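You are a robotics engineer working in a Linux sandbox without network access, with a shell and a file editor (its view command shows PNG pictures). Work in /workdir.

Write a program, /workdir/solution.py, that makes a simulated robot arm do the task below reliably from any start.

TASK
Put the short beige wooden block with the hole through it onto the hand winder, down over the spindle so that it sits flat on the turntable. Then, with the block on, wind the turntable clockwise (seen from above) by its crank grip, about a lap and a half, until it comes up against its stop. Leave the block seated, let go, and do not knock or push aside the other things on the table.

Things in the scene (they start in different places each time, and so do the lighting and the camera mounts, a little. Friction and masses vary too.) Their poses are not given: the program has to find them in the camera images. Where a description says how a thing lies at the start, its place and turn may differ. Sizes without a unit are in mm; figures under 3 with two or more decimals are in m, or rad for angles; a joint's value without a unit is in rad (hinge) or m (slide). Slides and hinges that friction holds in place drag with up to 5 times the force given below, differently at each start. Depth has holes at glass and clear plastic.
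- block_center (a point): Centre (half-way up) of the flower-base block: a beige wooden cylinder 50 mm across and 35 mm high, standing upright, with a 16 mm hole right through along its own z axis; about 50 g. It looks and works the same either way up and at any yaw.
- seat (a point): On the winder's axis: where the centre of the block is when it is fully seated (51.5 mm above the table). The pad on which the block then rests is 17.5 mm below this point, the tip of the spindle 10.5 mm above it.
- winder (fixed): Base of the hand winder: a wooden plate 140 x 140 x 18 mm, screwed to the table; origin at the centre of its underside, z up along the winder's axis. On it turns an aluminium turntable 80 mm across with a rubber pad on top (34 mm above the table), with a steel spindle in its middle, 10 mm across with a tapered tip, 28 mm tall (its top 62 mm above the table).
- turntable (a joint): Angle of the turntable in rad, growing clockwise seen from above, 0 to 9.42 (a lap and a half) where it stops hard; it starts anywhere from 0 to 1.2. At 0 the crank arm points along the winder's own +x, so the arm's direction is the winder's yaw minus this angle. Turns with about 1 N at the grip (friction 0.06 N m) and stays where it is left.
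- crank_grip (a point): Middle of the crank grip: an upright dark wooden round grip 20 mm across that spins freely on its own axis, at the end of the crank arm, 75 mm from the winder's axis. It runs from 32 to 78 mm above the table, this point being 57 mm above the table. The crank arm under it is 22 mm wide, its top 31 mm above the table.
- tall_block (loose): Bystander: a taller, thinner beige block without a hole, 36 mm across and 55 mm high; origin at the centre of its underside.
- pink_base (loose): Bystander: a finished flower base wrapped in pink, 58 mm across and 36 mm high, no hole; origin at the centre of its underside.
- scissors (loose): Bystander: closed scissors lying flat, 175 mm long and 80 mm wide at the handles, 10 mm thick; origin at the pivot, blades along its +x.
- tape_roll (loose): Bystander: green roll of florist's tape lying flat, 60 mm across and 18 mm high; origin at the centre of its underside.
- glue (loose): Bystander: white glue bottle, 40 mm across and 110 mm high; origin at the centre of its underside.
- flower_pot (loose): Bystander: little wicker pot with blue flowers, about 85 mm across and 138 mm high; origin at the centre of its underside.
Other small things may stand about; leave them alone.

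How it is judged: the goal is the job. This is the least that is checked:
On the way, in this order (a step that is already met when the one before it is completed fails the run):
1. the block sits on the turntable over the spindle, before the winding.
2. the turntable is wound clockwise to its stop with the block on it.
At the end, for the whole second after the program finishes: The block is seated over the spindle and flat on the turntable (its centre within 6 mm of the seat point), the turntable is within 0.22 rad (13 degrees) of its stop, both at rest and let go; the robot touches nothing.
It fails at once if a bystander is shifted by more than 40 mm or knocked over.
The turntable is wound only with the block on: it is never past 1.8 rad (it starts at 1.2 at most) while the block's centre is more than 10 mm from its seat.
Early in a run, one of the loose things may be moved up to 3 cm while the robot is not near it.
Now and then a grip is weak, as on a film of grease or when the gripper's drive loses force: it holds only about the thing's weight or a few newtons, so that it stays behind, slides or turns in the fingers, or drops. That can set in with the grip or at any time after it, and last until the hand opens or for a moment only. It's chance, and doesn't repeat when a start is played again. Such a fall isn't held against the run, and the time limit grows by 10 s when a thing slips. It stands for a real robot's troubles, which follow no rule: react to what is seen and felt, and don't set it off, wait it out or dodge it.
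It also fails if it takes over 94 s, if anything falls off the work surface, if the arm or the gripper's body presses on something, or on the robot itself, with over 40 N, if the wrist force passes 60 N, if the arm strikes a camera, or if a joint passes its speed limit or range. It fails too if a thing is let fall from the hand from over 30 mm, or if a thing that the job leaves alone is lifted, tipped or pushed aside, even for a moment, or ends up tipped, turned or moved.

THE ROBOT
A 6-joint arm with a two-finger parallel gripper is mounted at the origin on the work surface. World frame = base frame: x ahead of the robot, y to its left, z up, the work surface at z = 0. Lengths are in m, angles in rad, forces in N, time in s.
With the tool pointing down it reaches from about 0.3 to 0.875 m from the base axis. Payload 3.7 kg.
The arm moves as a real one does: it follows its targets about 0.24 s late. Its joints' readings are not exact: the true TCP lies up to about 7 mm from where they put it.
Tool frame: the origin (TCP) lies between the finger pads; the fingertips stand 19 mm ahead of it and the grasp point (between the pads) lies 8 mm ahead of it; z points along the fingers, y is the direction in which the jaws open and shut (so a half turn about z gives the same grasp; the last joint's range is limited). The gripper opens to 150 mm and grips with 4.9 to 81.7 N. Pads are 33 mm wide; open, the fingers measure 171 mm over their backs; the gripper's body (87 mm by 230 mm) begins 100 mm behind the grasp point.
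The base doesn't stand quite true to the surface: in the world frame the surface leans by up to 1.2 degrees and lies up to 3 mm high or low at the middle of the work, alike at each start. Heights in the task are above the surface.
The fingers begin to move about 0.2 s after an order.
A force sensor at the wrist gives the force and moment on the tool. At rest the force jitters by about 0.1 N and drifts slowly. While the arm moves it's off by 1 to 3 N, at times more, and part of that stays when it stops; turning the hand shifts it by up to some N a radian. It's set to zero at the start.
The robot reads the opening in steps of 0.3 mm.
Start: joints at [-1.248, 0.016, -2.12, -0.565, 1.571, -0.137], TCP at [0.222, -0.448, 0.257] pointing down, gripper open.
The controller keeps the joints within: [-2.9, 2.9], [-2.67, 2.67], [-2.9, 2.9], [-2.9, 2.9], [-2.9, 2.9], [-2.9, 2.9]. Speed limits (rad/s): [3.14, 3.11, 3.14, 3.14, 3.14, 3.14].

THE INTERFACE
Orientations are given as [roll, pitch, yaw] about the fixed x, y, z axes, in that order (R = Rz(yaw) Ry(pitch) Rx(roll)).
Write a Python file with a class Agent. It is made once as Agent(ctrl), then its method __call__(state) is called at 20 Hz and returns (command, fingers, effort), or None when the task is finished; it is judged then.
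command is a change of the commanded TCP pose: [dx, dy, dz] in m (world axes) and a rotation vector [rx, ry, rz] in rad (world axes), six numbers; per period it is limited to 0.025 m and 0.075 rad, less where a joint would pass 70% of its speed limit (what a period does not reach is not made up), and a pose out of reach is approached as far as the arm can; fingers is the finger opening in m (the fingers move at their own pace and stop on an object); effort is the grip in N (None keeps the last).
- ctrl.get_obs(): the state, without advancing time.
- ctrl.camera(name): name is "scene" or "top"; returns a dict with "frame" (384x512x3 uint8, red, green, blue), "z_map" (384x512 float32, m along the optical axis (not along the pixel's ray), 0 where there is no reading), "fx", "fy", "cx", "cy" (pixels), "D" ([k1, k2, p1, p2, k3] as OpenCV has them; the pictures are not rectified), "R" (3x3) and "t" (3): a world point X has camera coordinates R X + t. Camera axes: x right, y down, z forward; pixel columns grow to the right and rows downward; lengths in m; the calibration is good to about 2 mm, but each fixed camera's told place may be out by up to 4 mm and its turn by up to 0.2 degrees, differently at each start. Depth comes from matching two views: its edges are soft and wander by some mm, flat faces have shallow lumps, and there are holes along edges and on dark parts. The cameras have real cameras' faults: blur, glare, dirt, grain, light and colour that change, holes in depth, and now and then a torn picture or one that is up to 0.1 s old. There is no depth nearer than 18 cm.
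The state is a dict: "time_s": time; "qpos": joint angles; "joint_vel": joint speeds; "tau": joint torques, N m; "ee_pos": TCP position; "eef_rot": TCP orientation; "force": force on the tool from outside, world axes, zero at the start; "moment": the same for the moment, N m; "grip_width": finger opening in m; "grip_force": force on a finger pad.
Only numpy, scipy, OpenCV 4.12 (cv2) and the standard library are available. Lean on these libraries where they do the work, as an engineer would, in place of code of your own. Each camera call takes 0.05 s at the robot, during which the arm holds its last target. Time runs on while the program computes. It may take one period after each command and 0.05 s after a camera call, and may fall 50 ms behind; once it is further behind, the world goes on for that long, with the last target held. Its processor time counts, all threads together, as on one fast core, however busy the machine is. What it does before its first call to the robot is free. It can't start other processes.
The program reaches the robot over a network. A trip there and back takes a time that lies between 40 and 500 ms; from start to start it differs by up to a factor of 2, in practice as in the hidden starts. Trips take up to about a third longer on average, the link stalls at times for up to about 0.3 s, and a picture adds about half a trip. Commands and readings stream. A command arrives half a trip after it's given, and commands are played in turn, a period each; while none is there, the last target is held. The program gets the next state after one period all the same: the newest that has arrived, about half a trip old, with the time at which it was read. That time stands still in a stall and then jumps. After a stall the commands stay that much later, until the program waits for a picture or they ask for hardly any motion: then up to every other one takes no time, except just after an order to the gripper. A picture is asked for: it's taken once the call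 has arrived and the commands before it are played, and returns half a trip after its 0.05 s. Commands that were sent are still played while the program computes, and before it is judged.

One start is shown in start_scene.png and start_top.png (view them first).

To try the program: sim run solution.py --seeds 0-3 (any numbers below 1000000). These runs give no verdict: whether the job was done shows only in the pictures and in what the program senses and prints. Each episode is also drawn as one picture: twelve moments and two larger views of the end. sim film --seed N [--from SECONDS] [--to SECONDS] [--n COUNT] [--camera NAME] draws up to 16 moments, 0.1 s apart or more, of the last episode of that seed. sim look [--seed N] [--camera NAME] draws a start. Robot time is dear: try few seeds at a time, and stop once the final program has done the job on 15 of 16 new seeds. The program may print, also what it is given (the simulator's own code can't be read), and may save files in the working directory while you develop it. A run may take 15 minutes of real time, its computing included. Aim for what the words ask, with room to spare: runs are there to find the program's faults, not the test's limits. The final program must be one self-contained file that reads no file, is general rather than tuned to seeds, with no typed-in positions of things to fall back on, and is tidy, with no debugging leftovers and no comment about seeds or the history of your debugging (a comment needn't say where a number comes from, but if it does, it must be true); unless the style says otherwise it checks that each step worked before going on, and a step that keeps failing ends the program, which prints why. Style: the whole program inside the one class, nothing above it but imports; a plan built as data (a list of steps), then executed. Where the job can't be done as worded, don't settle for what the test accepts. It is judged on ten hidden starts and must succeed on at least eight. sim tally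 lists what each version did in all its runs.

View /workdir/start_scene.png

View /workdir/start_top.png

```bash
cd /workdir; ls -la; sim --help; sim run --help; sim look --help; sim film --help; python3 -c "import numpy,scipy,cv2,sys;print(sys.version,numpy.__version__,scipy.__version__)"; nproc
```

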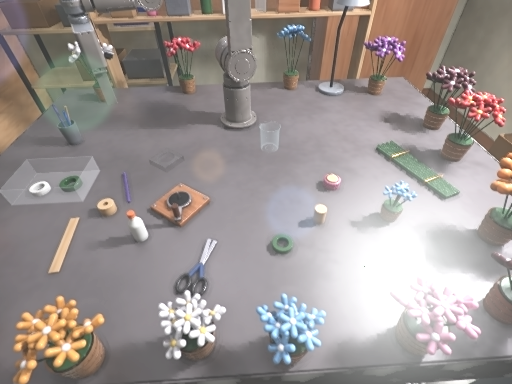

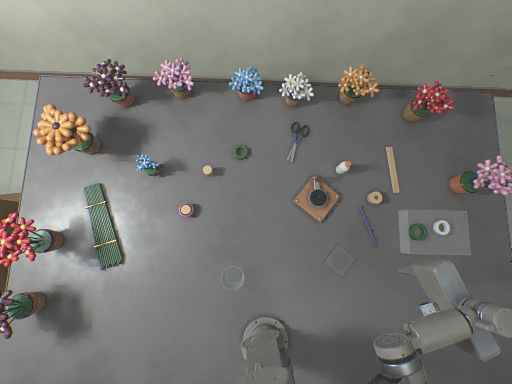

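```text
total 540
drwxr-xr-x  3 agent agent   4096 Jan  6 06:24 .
drwxr-xr-x 23 root  root    4096 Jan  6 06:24 ..
drwxr-xr-x  2 agent agent   4096 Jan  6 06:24 pics
-rw-r--r--  1 agent agent 240165 Jan  1  1970 start_scene.png
-rw-r--r--  1 agent agent 295068 Jan  1  1970 start_top.png
usage: sim [-h] {run,look,film,tally} ...

positional arguments:
  {run,look,film,tally}

options:
  -h, --help            show this help message and exit
usage: sim run [-h] [--seeds SEEDS] [--film] program

positional arguments:
  program

options:
  -h, --help     show this help message and exit
  --seeds SEEDS
  --film
usage: sim look [-h] [--seed SEED] [--camera CAMERA]

options:
  -h, --help       show this help message and exit
  --seed SEED
  --camera CAMERA
usage: sim film [-h] [--seed SEED] [--from START] [--to STOP] [--n N]
                [--camera CAMERA]

options:
  -h, --help       show this help message and exit
  --seed SEED
  --from START
  --to STOP
  --n N
  --camera CAMERA
3.13.15 (main, Aug  5 2026, 12:25:43) [GCC 15.3.0] 2.3.5 1.16.1
4
```

```bash
cd /workdir; mkdir -p data; cat > grab.py <<'E'
import numpy as np, pickle, time, os
class Agent:
    def __init__(s, ctrl):
        s.c=ctrl
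    def __call__(s, st):
        out={'st':st,'scene':[],'top':[]}
        for i in range(4):
            for n in ('scene','top'):
                out[n].append(s.c.camera(n)); print(n, s.c.get_obs()['time_s'])
        k=len(os.listdir('/workdir/data'))
        pickle.dump(out,open(f'/workdir/data/g{k}.pkl','wb'))
        print(st)
        for n in ('scene','top'):
            print({a:b for a,b in out[n][0].items() if a not in('frame','z_map')})
        return None
E
time sim run grab.py --seeds 0-7 > log.txt; head -80 log.txt; ls data pics
```

```text
seed 0: ran (3.65 s)
  peaks (forces smoothed over 0.04 s; joint_speed as a share of its limit): {'wrist_N': 0.04, 'joint_speed': 0.0}
  printed:
    scene 0.2083
    top 0.5167
    scene 0.8
    top 1.0917
    scene 1.3833
    top 1.6917
    scene 1.975
    top 2.2667
    {'time_s': 0.0, 'qpos': array([-1.24779806,  0.01618598, -2.1196273 , -0.56426947,  1.57081317,
           -0.13681595]), 'joint_vel': array([ 0.00179244, -0.00338473, -0.00469239, -0.0023462 , -0.00288707,
           -0.00037258]), 'tau': array([ -0.3166701 , -20.84655394,  18.31755363,  -4.82524335,
            -0.0472504 ,   0.02089241]), 'ee_pos': array([ 0.22185602, -0.44790182,  0.25727744]), 'eef_rot': array([-3.14147402e+00,  7.38199199e-04, -1.11098207e+00]), 'force': array([0., 0., 0.]), 'moment': array([-2.87080981e-05, -4.03932112e-04,  2.44342735e-04]), 'grip_force': 0.0, 'grip_width': 0.149894}
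    {'fx': 278.93333333333334, 'fy': 278.93333333333334, 'cx': 255.76666666666668, 'cy': 191.76666666666668, 'D': array([0., 0., 0., 0., 0.]), 'R': array([[ 0.00457195,  0.99991576,  0.01214767],
           [ 0.73207737,  0.00492843, -0.68120366],
           [-0.68120615,  0.01200747, -0.73199317]]), 't': array([-0.05864156, -0.38156789,  1.30763547])}
    {'fx': 292.944, 'fy': 292.98400000000004, 'cx': 257.092, 'cy': 187.996, 'D': array([-0.03299,  0.0374 ,  0.00034, -0.00014, -0.01302]), 'R': array([[-0.00582951, -0.99996803, -0.00547303],
           [-0.9767118 ,  0.00686764, -0.21444557],
           [ 0.2144763 ,  0.00409546, -0.97672061]]), 't': array([0.04401205, 0.58279849, 1.07781522])}
seed 1: ran (3.62 s)
  peaks (forces smoothed over 0.04 s; joint_speed as a share of its limit): {'wrist_N': 0.04, 'joint_speed': 0.0}
  printed:
    scene 0.2167
    top 0.5083
    scene 0.8
    top 1.0833
    scene 1.375
    top 1.6667
    scene 1.95
    top 2.2333
    {'time_s': 0.0, 'qpos': array([-1.24779045,  0.01619295, -2.11963791, -0.56427704,  1.57081532,
           -0.13679584]), 'joint_vel': array([-0.00072004, -0.0016136 , -0.00415652, -0.00098528,  0.00410439,
            0.0027976 ]), 'tau': array([-3.05096053e-01, -2.09165421e+01,  1.83439696e+01, -4.81731711e+00,
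            1.17283456e-02,  4.92456481e-02]), 'ee_pos': array([ 0.22185907, -0.44789734,  0.25727042]), 'eef_rot': array([-3.14147054e+00,  7.47819235e-04, -1.11099458e+00]), 'force': array([0., 0., 0.]), 'moment': array([0.0046818 , 0.00312102, 0.00176415]), 'grip_force': 0.0, 'grip_width': 0.149894}
    {'fx': 278.93333333333334, 'fy': 278.93333333333334, 'cx': 255.76666666666668, 'cy': 191.76666666666668, 'D': array([0., 0., 0., 0., 0.]), 'R': array([[ 0.05427525,  0.99843518,  0.01346841],
           [ 0.71026856, -0.02912287, -0.70332811],
           [-0.70183528,  0.04773949, -0.71073777]]), 't': array([-0.09339539, -0.36654867,  1.29371333])}
    {'fx': 292.944, 'fy': 292.98400000000004, 'cx': 257.092, 'cy': 187.996, 'D': array([-0.03299,  0.0374 ,  0.00034, -0.00014, -0.01302]), 'R': array([[-0.04163635, -0.99902231, -0.01486043],
           [-0.97431682,  0.04389202, -0.22086244],
           [ 0.22129876,  0.00528286, -0.97519175]]), 't': array([0.07613411, 0.57695995, 1.09971946])}
seed 2: ran (3.55 s)
  peaks (forces smoothed over 0.04 s; joint_speed as a share of its limit): {'wrist_N': 0.04, 'joint_speed': 0.0}
  printed:
    scene 0.2083
    top 0.4833
    scene 0.7667
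    top 1.05
    scene 1.3333
    top 1.6167
    scene 1.8917
    top 2.175
    {'time_s': 0.0, 'qpos': array([-1.24778022,  0.01619321, -2.11963302, -0.56427018,  1.57080705,
           -0.13678974]), 'joint_vel': array([-0.00117312, -0.00388203,  0.0012565 ,  0.00047682,  0.00234391,
           -0.00304413]), 'tau': array([ -0.31647836, -20.96358894,  18.31546785,  -4.82630735,
            -0.04240746,  -0.03890277]), 'ee_pos': array([ 0.22186174, -0.44789608,  0.25727122]), 'eef_rot': array([-3.14147844e+00,  7.51156775e-04, -1.11099044e+00]), 'force': array([0., 0., 0.]), 'moment': array([-7.18709858e-05,  6.80163670e-04,  5.12906970e-04]), 'grip_force': 0.0, 'grip_width': 0.149894}
    {'fx': 278.93333333333334, 'fy': 278.93333333333334, 'cx': 255.76666666666668, 'cy': 191.76666666666668, 'D': array([0., 0., 0., 0., 0.]), 'R': array([[-0.00543662,  0.99992551, -0.01092821],
           [ 0.72341538, -0.00361221, -0.6904036 ],
           [-0.69039165, -0.01165909, -0.72334185]]), 't': array([-0.0368801 , -0.38758589,  1.31779109])}
    {'fx': 292.944, 'fy': 292.98400000000004, 'cx': 257.092, 'cy': 187.996, 'D': array([-0.03299,  0.0374 ,  0.00034, -0.00014, -0.01302]), 'R': array([[ 0.01175043, -0.9996976 ,  0.02160174],
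           [-0.97628218, -0.01614042, -0.2158995 ],
           [ 0.21618287, -0.01855248, -0.97617661]]), 't': array([0.0323593 , 0.58487636, 1.10674231])}
seed 3: ran (3.56 s)
  peaks (forces smoothed over 0.04 s; joint_speed as a share of its limit): {'wrist_N': 0.04, 'joint_speed': 0.0}
  printed:
    scene 0.2083
    top 0.4917
    scene 0.7667
    top 1.05
    scene 1.3333
    top 1.6167
    scene 1.9
    top 2.1833
    {'time_s': 0.0, 'qpos': array([-1.24778759,  0.01619184, -2.11964061, -0.56427105,  1.57082555,
           -0.13679985]), 'joint_vel': array([-0.00177147, -0.00043875, -0.00065633,  0.00120006, -0.00057534,
           -0.00219092]), 'tau': array([-3.61149457e-01, -2.10426323e+01,  1.83034437e+01, -4.76642853e+00,
           -1.72214941e-02, -8.11061185e-03]), 'ee_pos': array([ 0.221862  , -0.44789331,  0.25726837]), 'eef_rot': array([-3.14145936e+00,  7.53944078e-04, -1.11098771e+00]), 'force': array([0., 0., 0.]), 'moment': array([-0.00368572,  0.00057729,  0.00280972]), 'grip_force': 0.0, 'grip_width': 0.149894}
    {'fx': 278.93333333333334, 'fy': 278.93333333333334, 'cx': 255.76666666666668, 'cy': 191.76666666666668, 'D': array([0., 0., 0., 0., 0.]), 'R': array([[ 0.01237057,  0.99992116,  0.00215472],
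           [ 0.7255371 , -0.00749315, -0.68814226],
data:
g0.pkl
g1.pkl
g2.pkl
g3.pkl
g4.pkl
g5.pkl
g6.pkl
g7.pkl

pics:

real	0m17.329s
user	0m0.017s
sys	0m0.009s
```

```bash
cd /workdir; cat > viz.py <<'E'
import pickle,numpy as np,cv2
def cloud(c):
    K=np.array([[c['fx'],0,c['cx']],[0,c['fy'],c['cy']],[0,0,1]])
    u,v=np.meshgrid(np.arange(512.),np.arange(384.))
    n=cv2.undistortPoints(np.stack([u,v],-1).reshape(-1,1,2),K,c['D']).reshape(384,512,2)
    r=np.dstack([n,np.ones((384,512))])
    return (r*c['z_map'][...,None]-c['t'])@c['R']
if __name__=='__main__':
  ims=[];
  for k in range(8):
    d=pickle.load(open(f'data/g{k}.pkl','rb'))
    ims.append(cv2.resize(d['top'][0]['frame'][90:300,110:430,::-1],None,fx=2.5,fy=2.5,interpolation=cv2.INTER_CUBIC))
    for n in ('top','scene'): c=d[n][0]; print(k,n,-c['R'].T@c['t'])
  cv2.imwrite('pics/a.png',np.vstack([np.hstack(ims[i:i+2]) for i in range(0,8,2)]))
  d=pickle.load(open(f'data/g0.pkl','rb'))
  rows=[]
  for n,sl in (('top',np.s_[110:270,160:400]),('scene',np.s_[140:300,80:320])):
    c=d[n][0];P=cloud(c)
    h=cv2.applyColorMap(np.clip((P[...,2]+.02)/.1*255,0,255).astype(np.uint8),cv2.COLORMAP_TURBO);h[c['z_map']==0]=0
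    rows.append(np.hstack([cv2.resize(c['frame'][sl][...,::-1],None,fx=4,fy=4,interpolation=cv2.INTER_CUBIC),cv2.resize(h[sl],None,fx=4,fy=4,interpolation=cv2.INTER_NEAREST)]))
  cv2.imwrite('pics/b.png',np.vstack(rows))
E
python3 viz.py
```

View /workdir/pics/a.png

View /workdir/pics/b.png

```text
0 top [0.3313654  0.06232248 1.20595145]
0 scene [1.18997705 0.05084156 0.68521972]
1 top [0.32194518 0.04492607 1.20099752]
1 scene [1.17339072 0.02081307 0.66294483]
2 top [0.34569505 0.04620501 1.20522393]
2 scene [1.18911026 0.03354785 0.68713004]
3 top [0.33831691 0.03559405 1.17794377]
3 scene [1.17037465 0.04481576 0.69796715]
4 top [0.33286692 0.05689388 1.19133728]
4 scene [1.17608914 0.03071315 0.68618819]
5 top [0.32404582 0.03287527 1.20289622]
5 scene [1.18602333 0.05915652 0.68561968]
6 top [0.36060452 0.03043535 1.19259451]
6 scene [1.17197761 0.03565108 0.69122526]
7 top [0.32188897 0.03725599 1.18317866]
7 scene [1.16395072 0.02797777 0.66109098]
```

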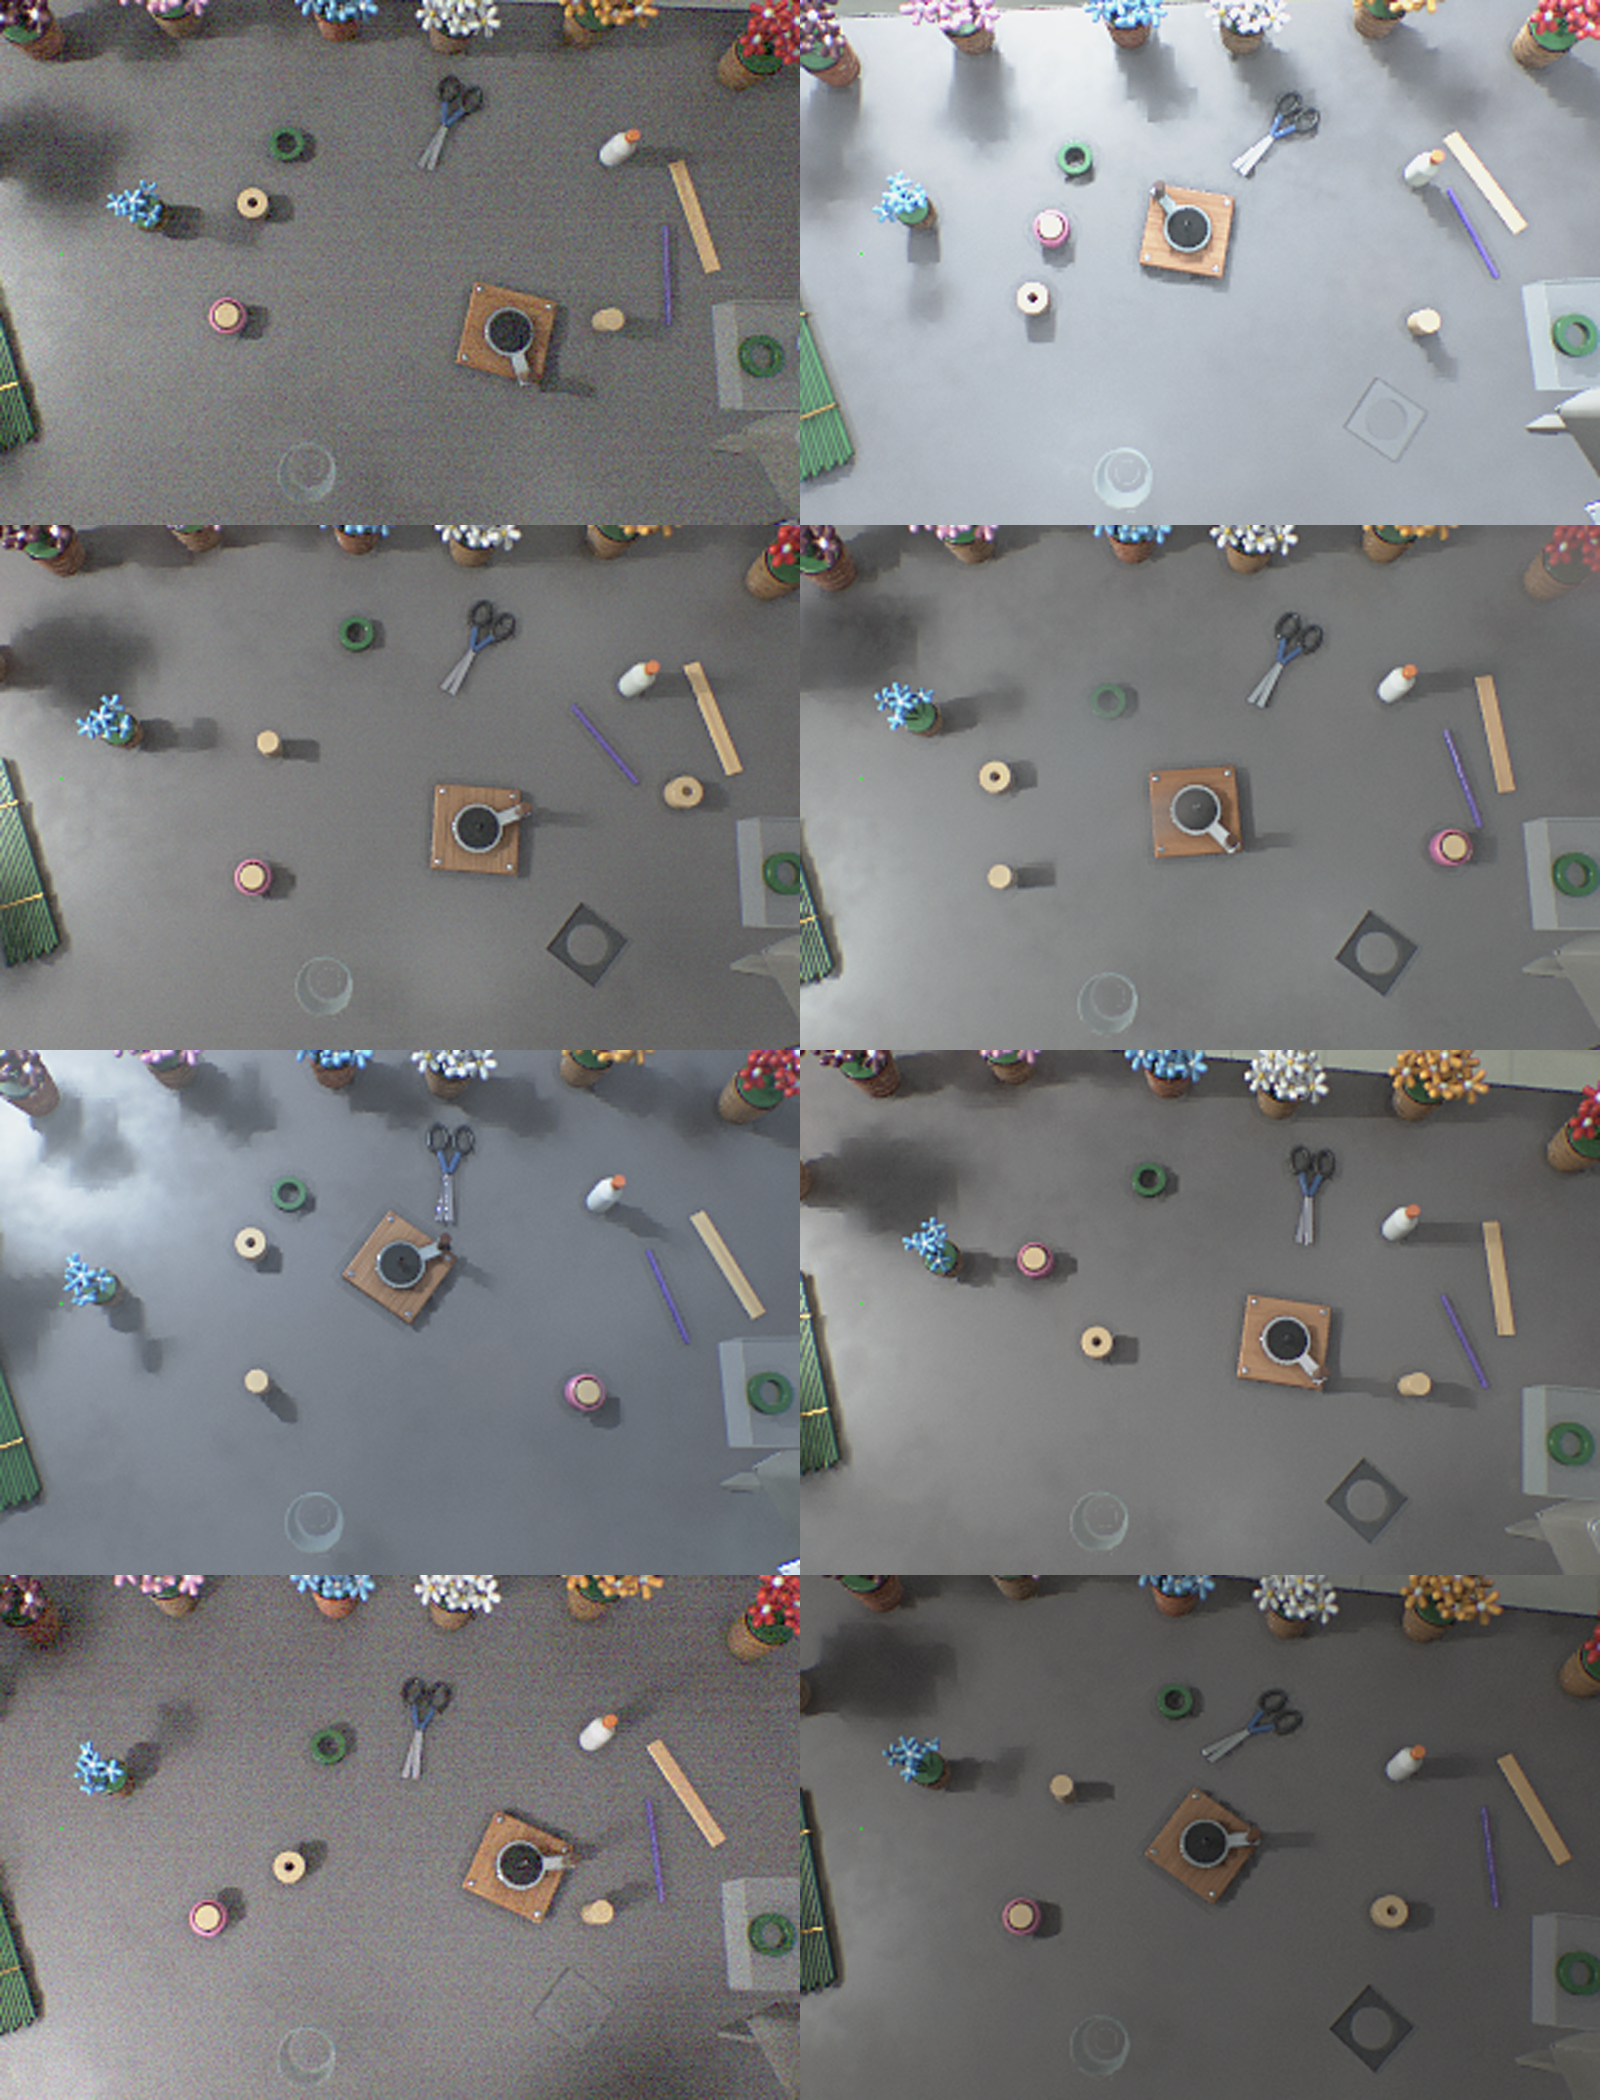

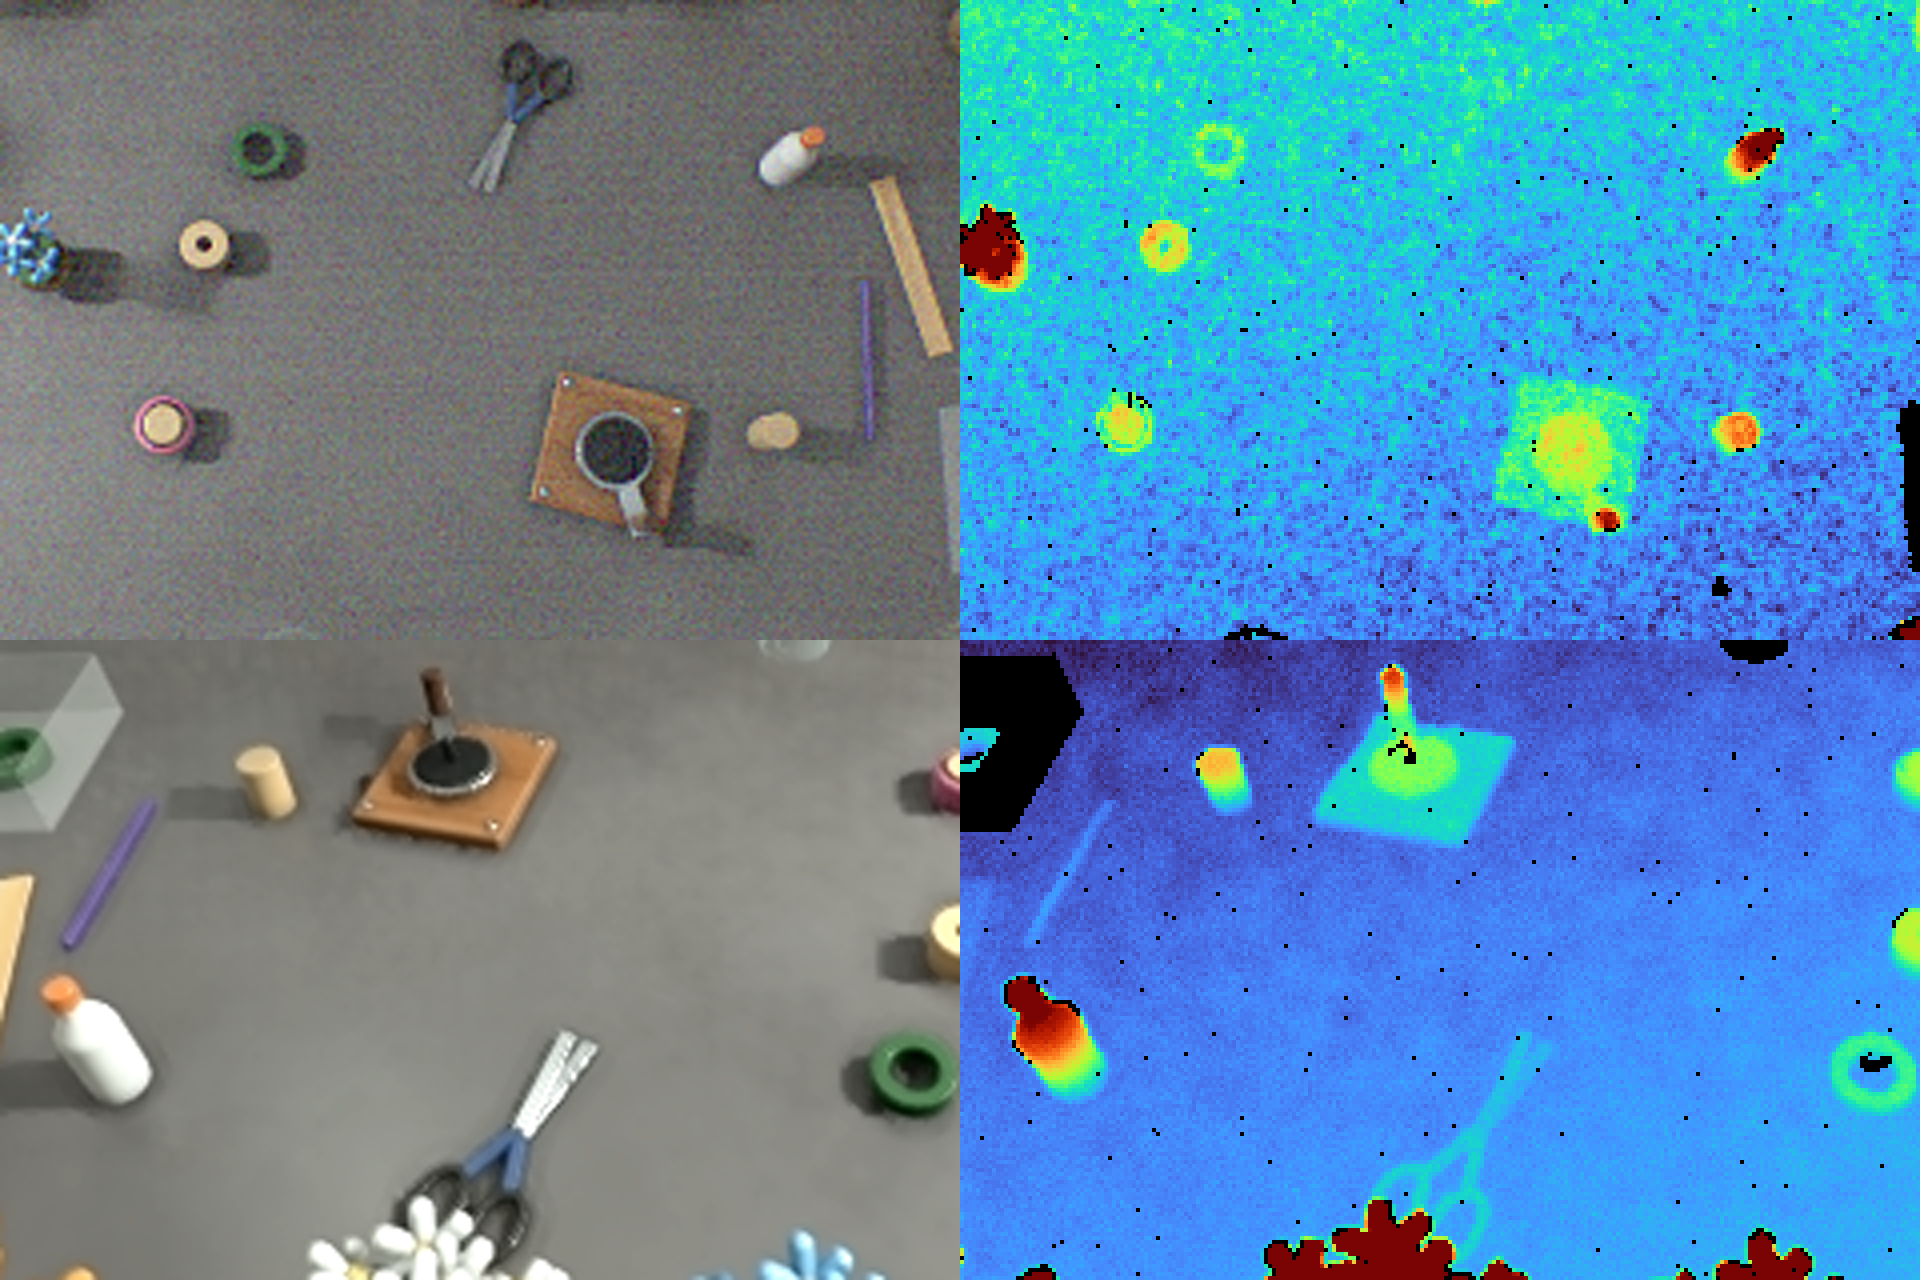

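```bash
cd /workdir; cat > viz2.py <<'E'
import pickle,numpy as np,cv2
from viz import cloud
from scipy import ndimage as ni
def plane(P,ok):
    m=ok&(P[...,0]>.25)&(P[...,0]<.8)&(abs(P[...,1])<.45)&(abs(P[...,2])<.03)
    Q=P[m];A=np.c_[Q[:,:2],np.ones(len(Q))];k=np.ones(len(Q),bool)
    for i in range(5):
        co=np.linalg.lstsq(A[k],Q[k,2],rcond=None)[0];r=Q[:,2]-A@co;s=1.48*np.median(abs(r));k=abs(r)<2.5*s
    return co,s
def ortho(c,co,cen,h,half=.11,res=.0005):
    g=np.arange(-half,half,res);X,Y=np.meshgrid(cen[0]-g,cen[1]-g,indexing='ij')
    P=np.stack([X,Y,co[0]*X+co[1]*Y+co[2]+h],-1).reshape(-1,3)
    K=np.array([[c['fx'],0,c['cx']],[0,c['fy'],c['cy']],[0,0,1]])
    uv=cv2.projectPoints(P,cv2.Rodrigues(c['R'])[0],c['t'],K,c['D'])[0].reshape(len(g),len(g),2).astype(np.float32)
    return cv2.remap(c['frame'],uv,None,cv2.INTER_CUBIC)
if __name__=='__main__':
  rows=[]
  for k in range(8):
    d=pickle.load(open(f'data/g{k}.pkl','rb'));row=[]
    for n in('scene','top'):
        for i in range(2):
            c=d[n][i];P=cloud(c);co,s=plane(P,c['z_map']>0);print(k,n,np.round(co*[57.3,57.3,1000],2),round((co@[.55,0,1])*1000,1),round(s*1000,2))
        H=P[...,2]-P[...,0]*co[0]-P[...,1]*co[1]-co[2]
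        if n=='scene':
            m=(H>.012)&(H<.04)&(c['z_map']>0)&(P[...,0]>.3)&(P[...,0]<.75)&(abs(P[...,1])<.3)
            l,_=ni.label(m);b=np.bincount(l[m]).argmax();cen=P[(l==b)&(H>.029)].mean(0)
        row.append(ortho(c,co,cen,.034)[...,::-1])
    rows.append(np.hstack(row))
  cv2.imwrite('pics/a.png',np.vstack([np.hstack(rows[i:i+2]) for i in range(0,8,2)]))
E
python3 viz2.py
```

View /workdir/pics/a.png

```text
0 scene [  1.06   0.56 -14.82] -4.7 1.6
0 scene [  1.05   0.56 -14.8 ] -4.7 1.56
0 top [ 1.26  0.39 -9.59] 2.5 4.84
0 top [ 1.21  0.38 -9.07] 2.5 4.91
1 scene [  1.11   0.44 -11.83] -1.2 1.56
1 scene [  1.13   0.45 -12.04] -1.2 1.52
1 top [  1.09   0.55 -14.41] -4.0 4.9
1 top [  1.1    0.55 -14.63] -4.0 4.87
2 scene [  1.17   0.34 -14.84] -3.6 1.57
2 scene [  1.18   0.34 -14.83] -3.5 1.55
2 top [  1.12   0.29 -10.97] -0.3 4.92
2 top [  1.13   0.3  -11.09] -0.2 4.88
3 scene [ 0.92  0.55 -5.71] 3.2 1.55
3 scene [ 0.91  0.55 -5.61] 3.1 1.54
3 top [  1.15   0.46 -12.33] -1.3 4.7
3 top [  1.18   0.48 -12.47] -1.1 4.69
4 scene [ 1.    0.27 -8.91] 0.7 1.56
4 scene [ 1.01  0.28 -9.1 ] 0.6 1.55
4 top [  1.09   0.48 -13.12] -2.7 4.87
4 top [  1.1    0.47 -13.2 ] -2.6 4.79
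5 scene [ 0.92  0.36 -9.  ] -0.2 1.58
5 scene [ 0.91  0.37 -8.93] -0.2 1.55
5 top [  1.14   0.5  -16.61] -5.7 4.91
5 top [  1.15   0.52 -16.76] -5.7 5.02
6 scene [  1.19   0.49 -15.94] -4.5 1.61
6 scene [  1.21   0.49 -16.1 ] -4.5 1.59
6 top [  1.17   0.33 -13.62] -2.4 4.96
6 top [  1.17   0.3  -13.44] -2.2 4.89
7 scene [  1.02   0.41 -10.  ] -0.3 1.5
7 scene [  1.04   0.41 -10.2 ] -0.2 1.49
7 top [  1.35   0.39 -14.39] -1.4 4.7
7 top [  1.34   0.37 -14.26] -1.4 4.76
```

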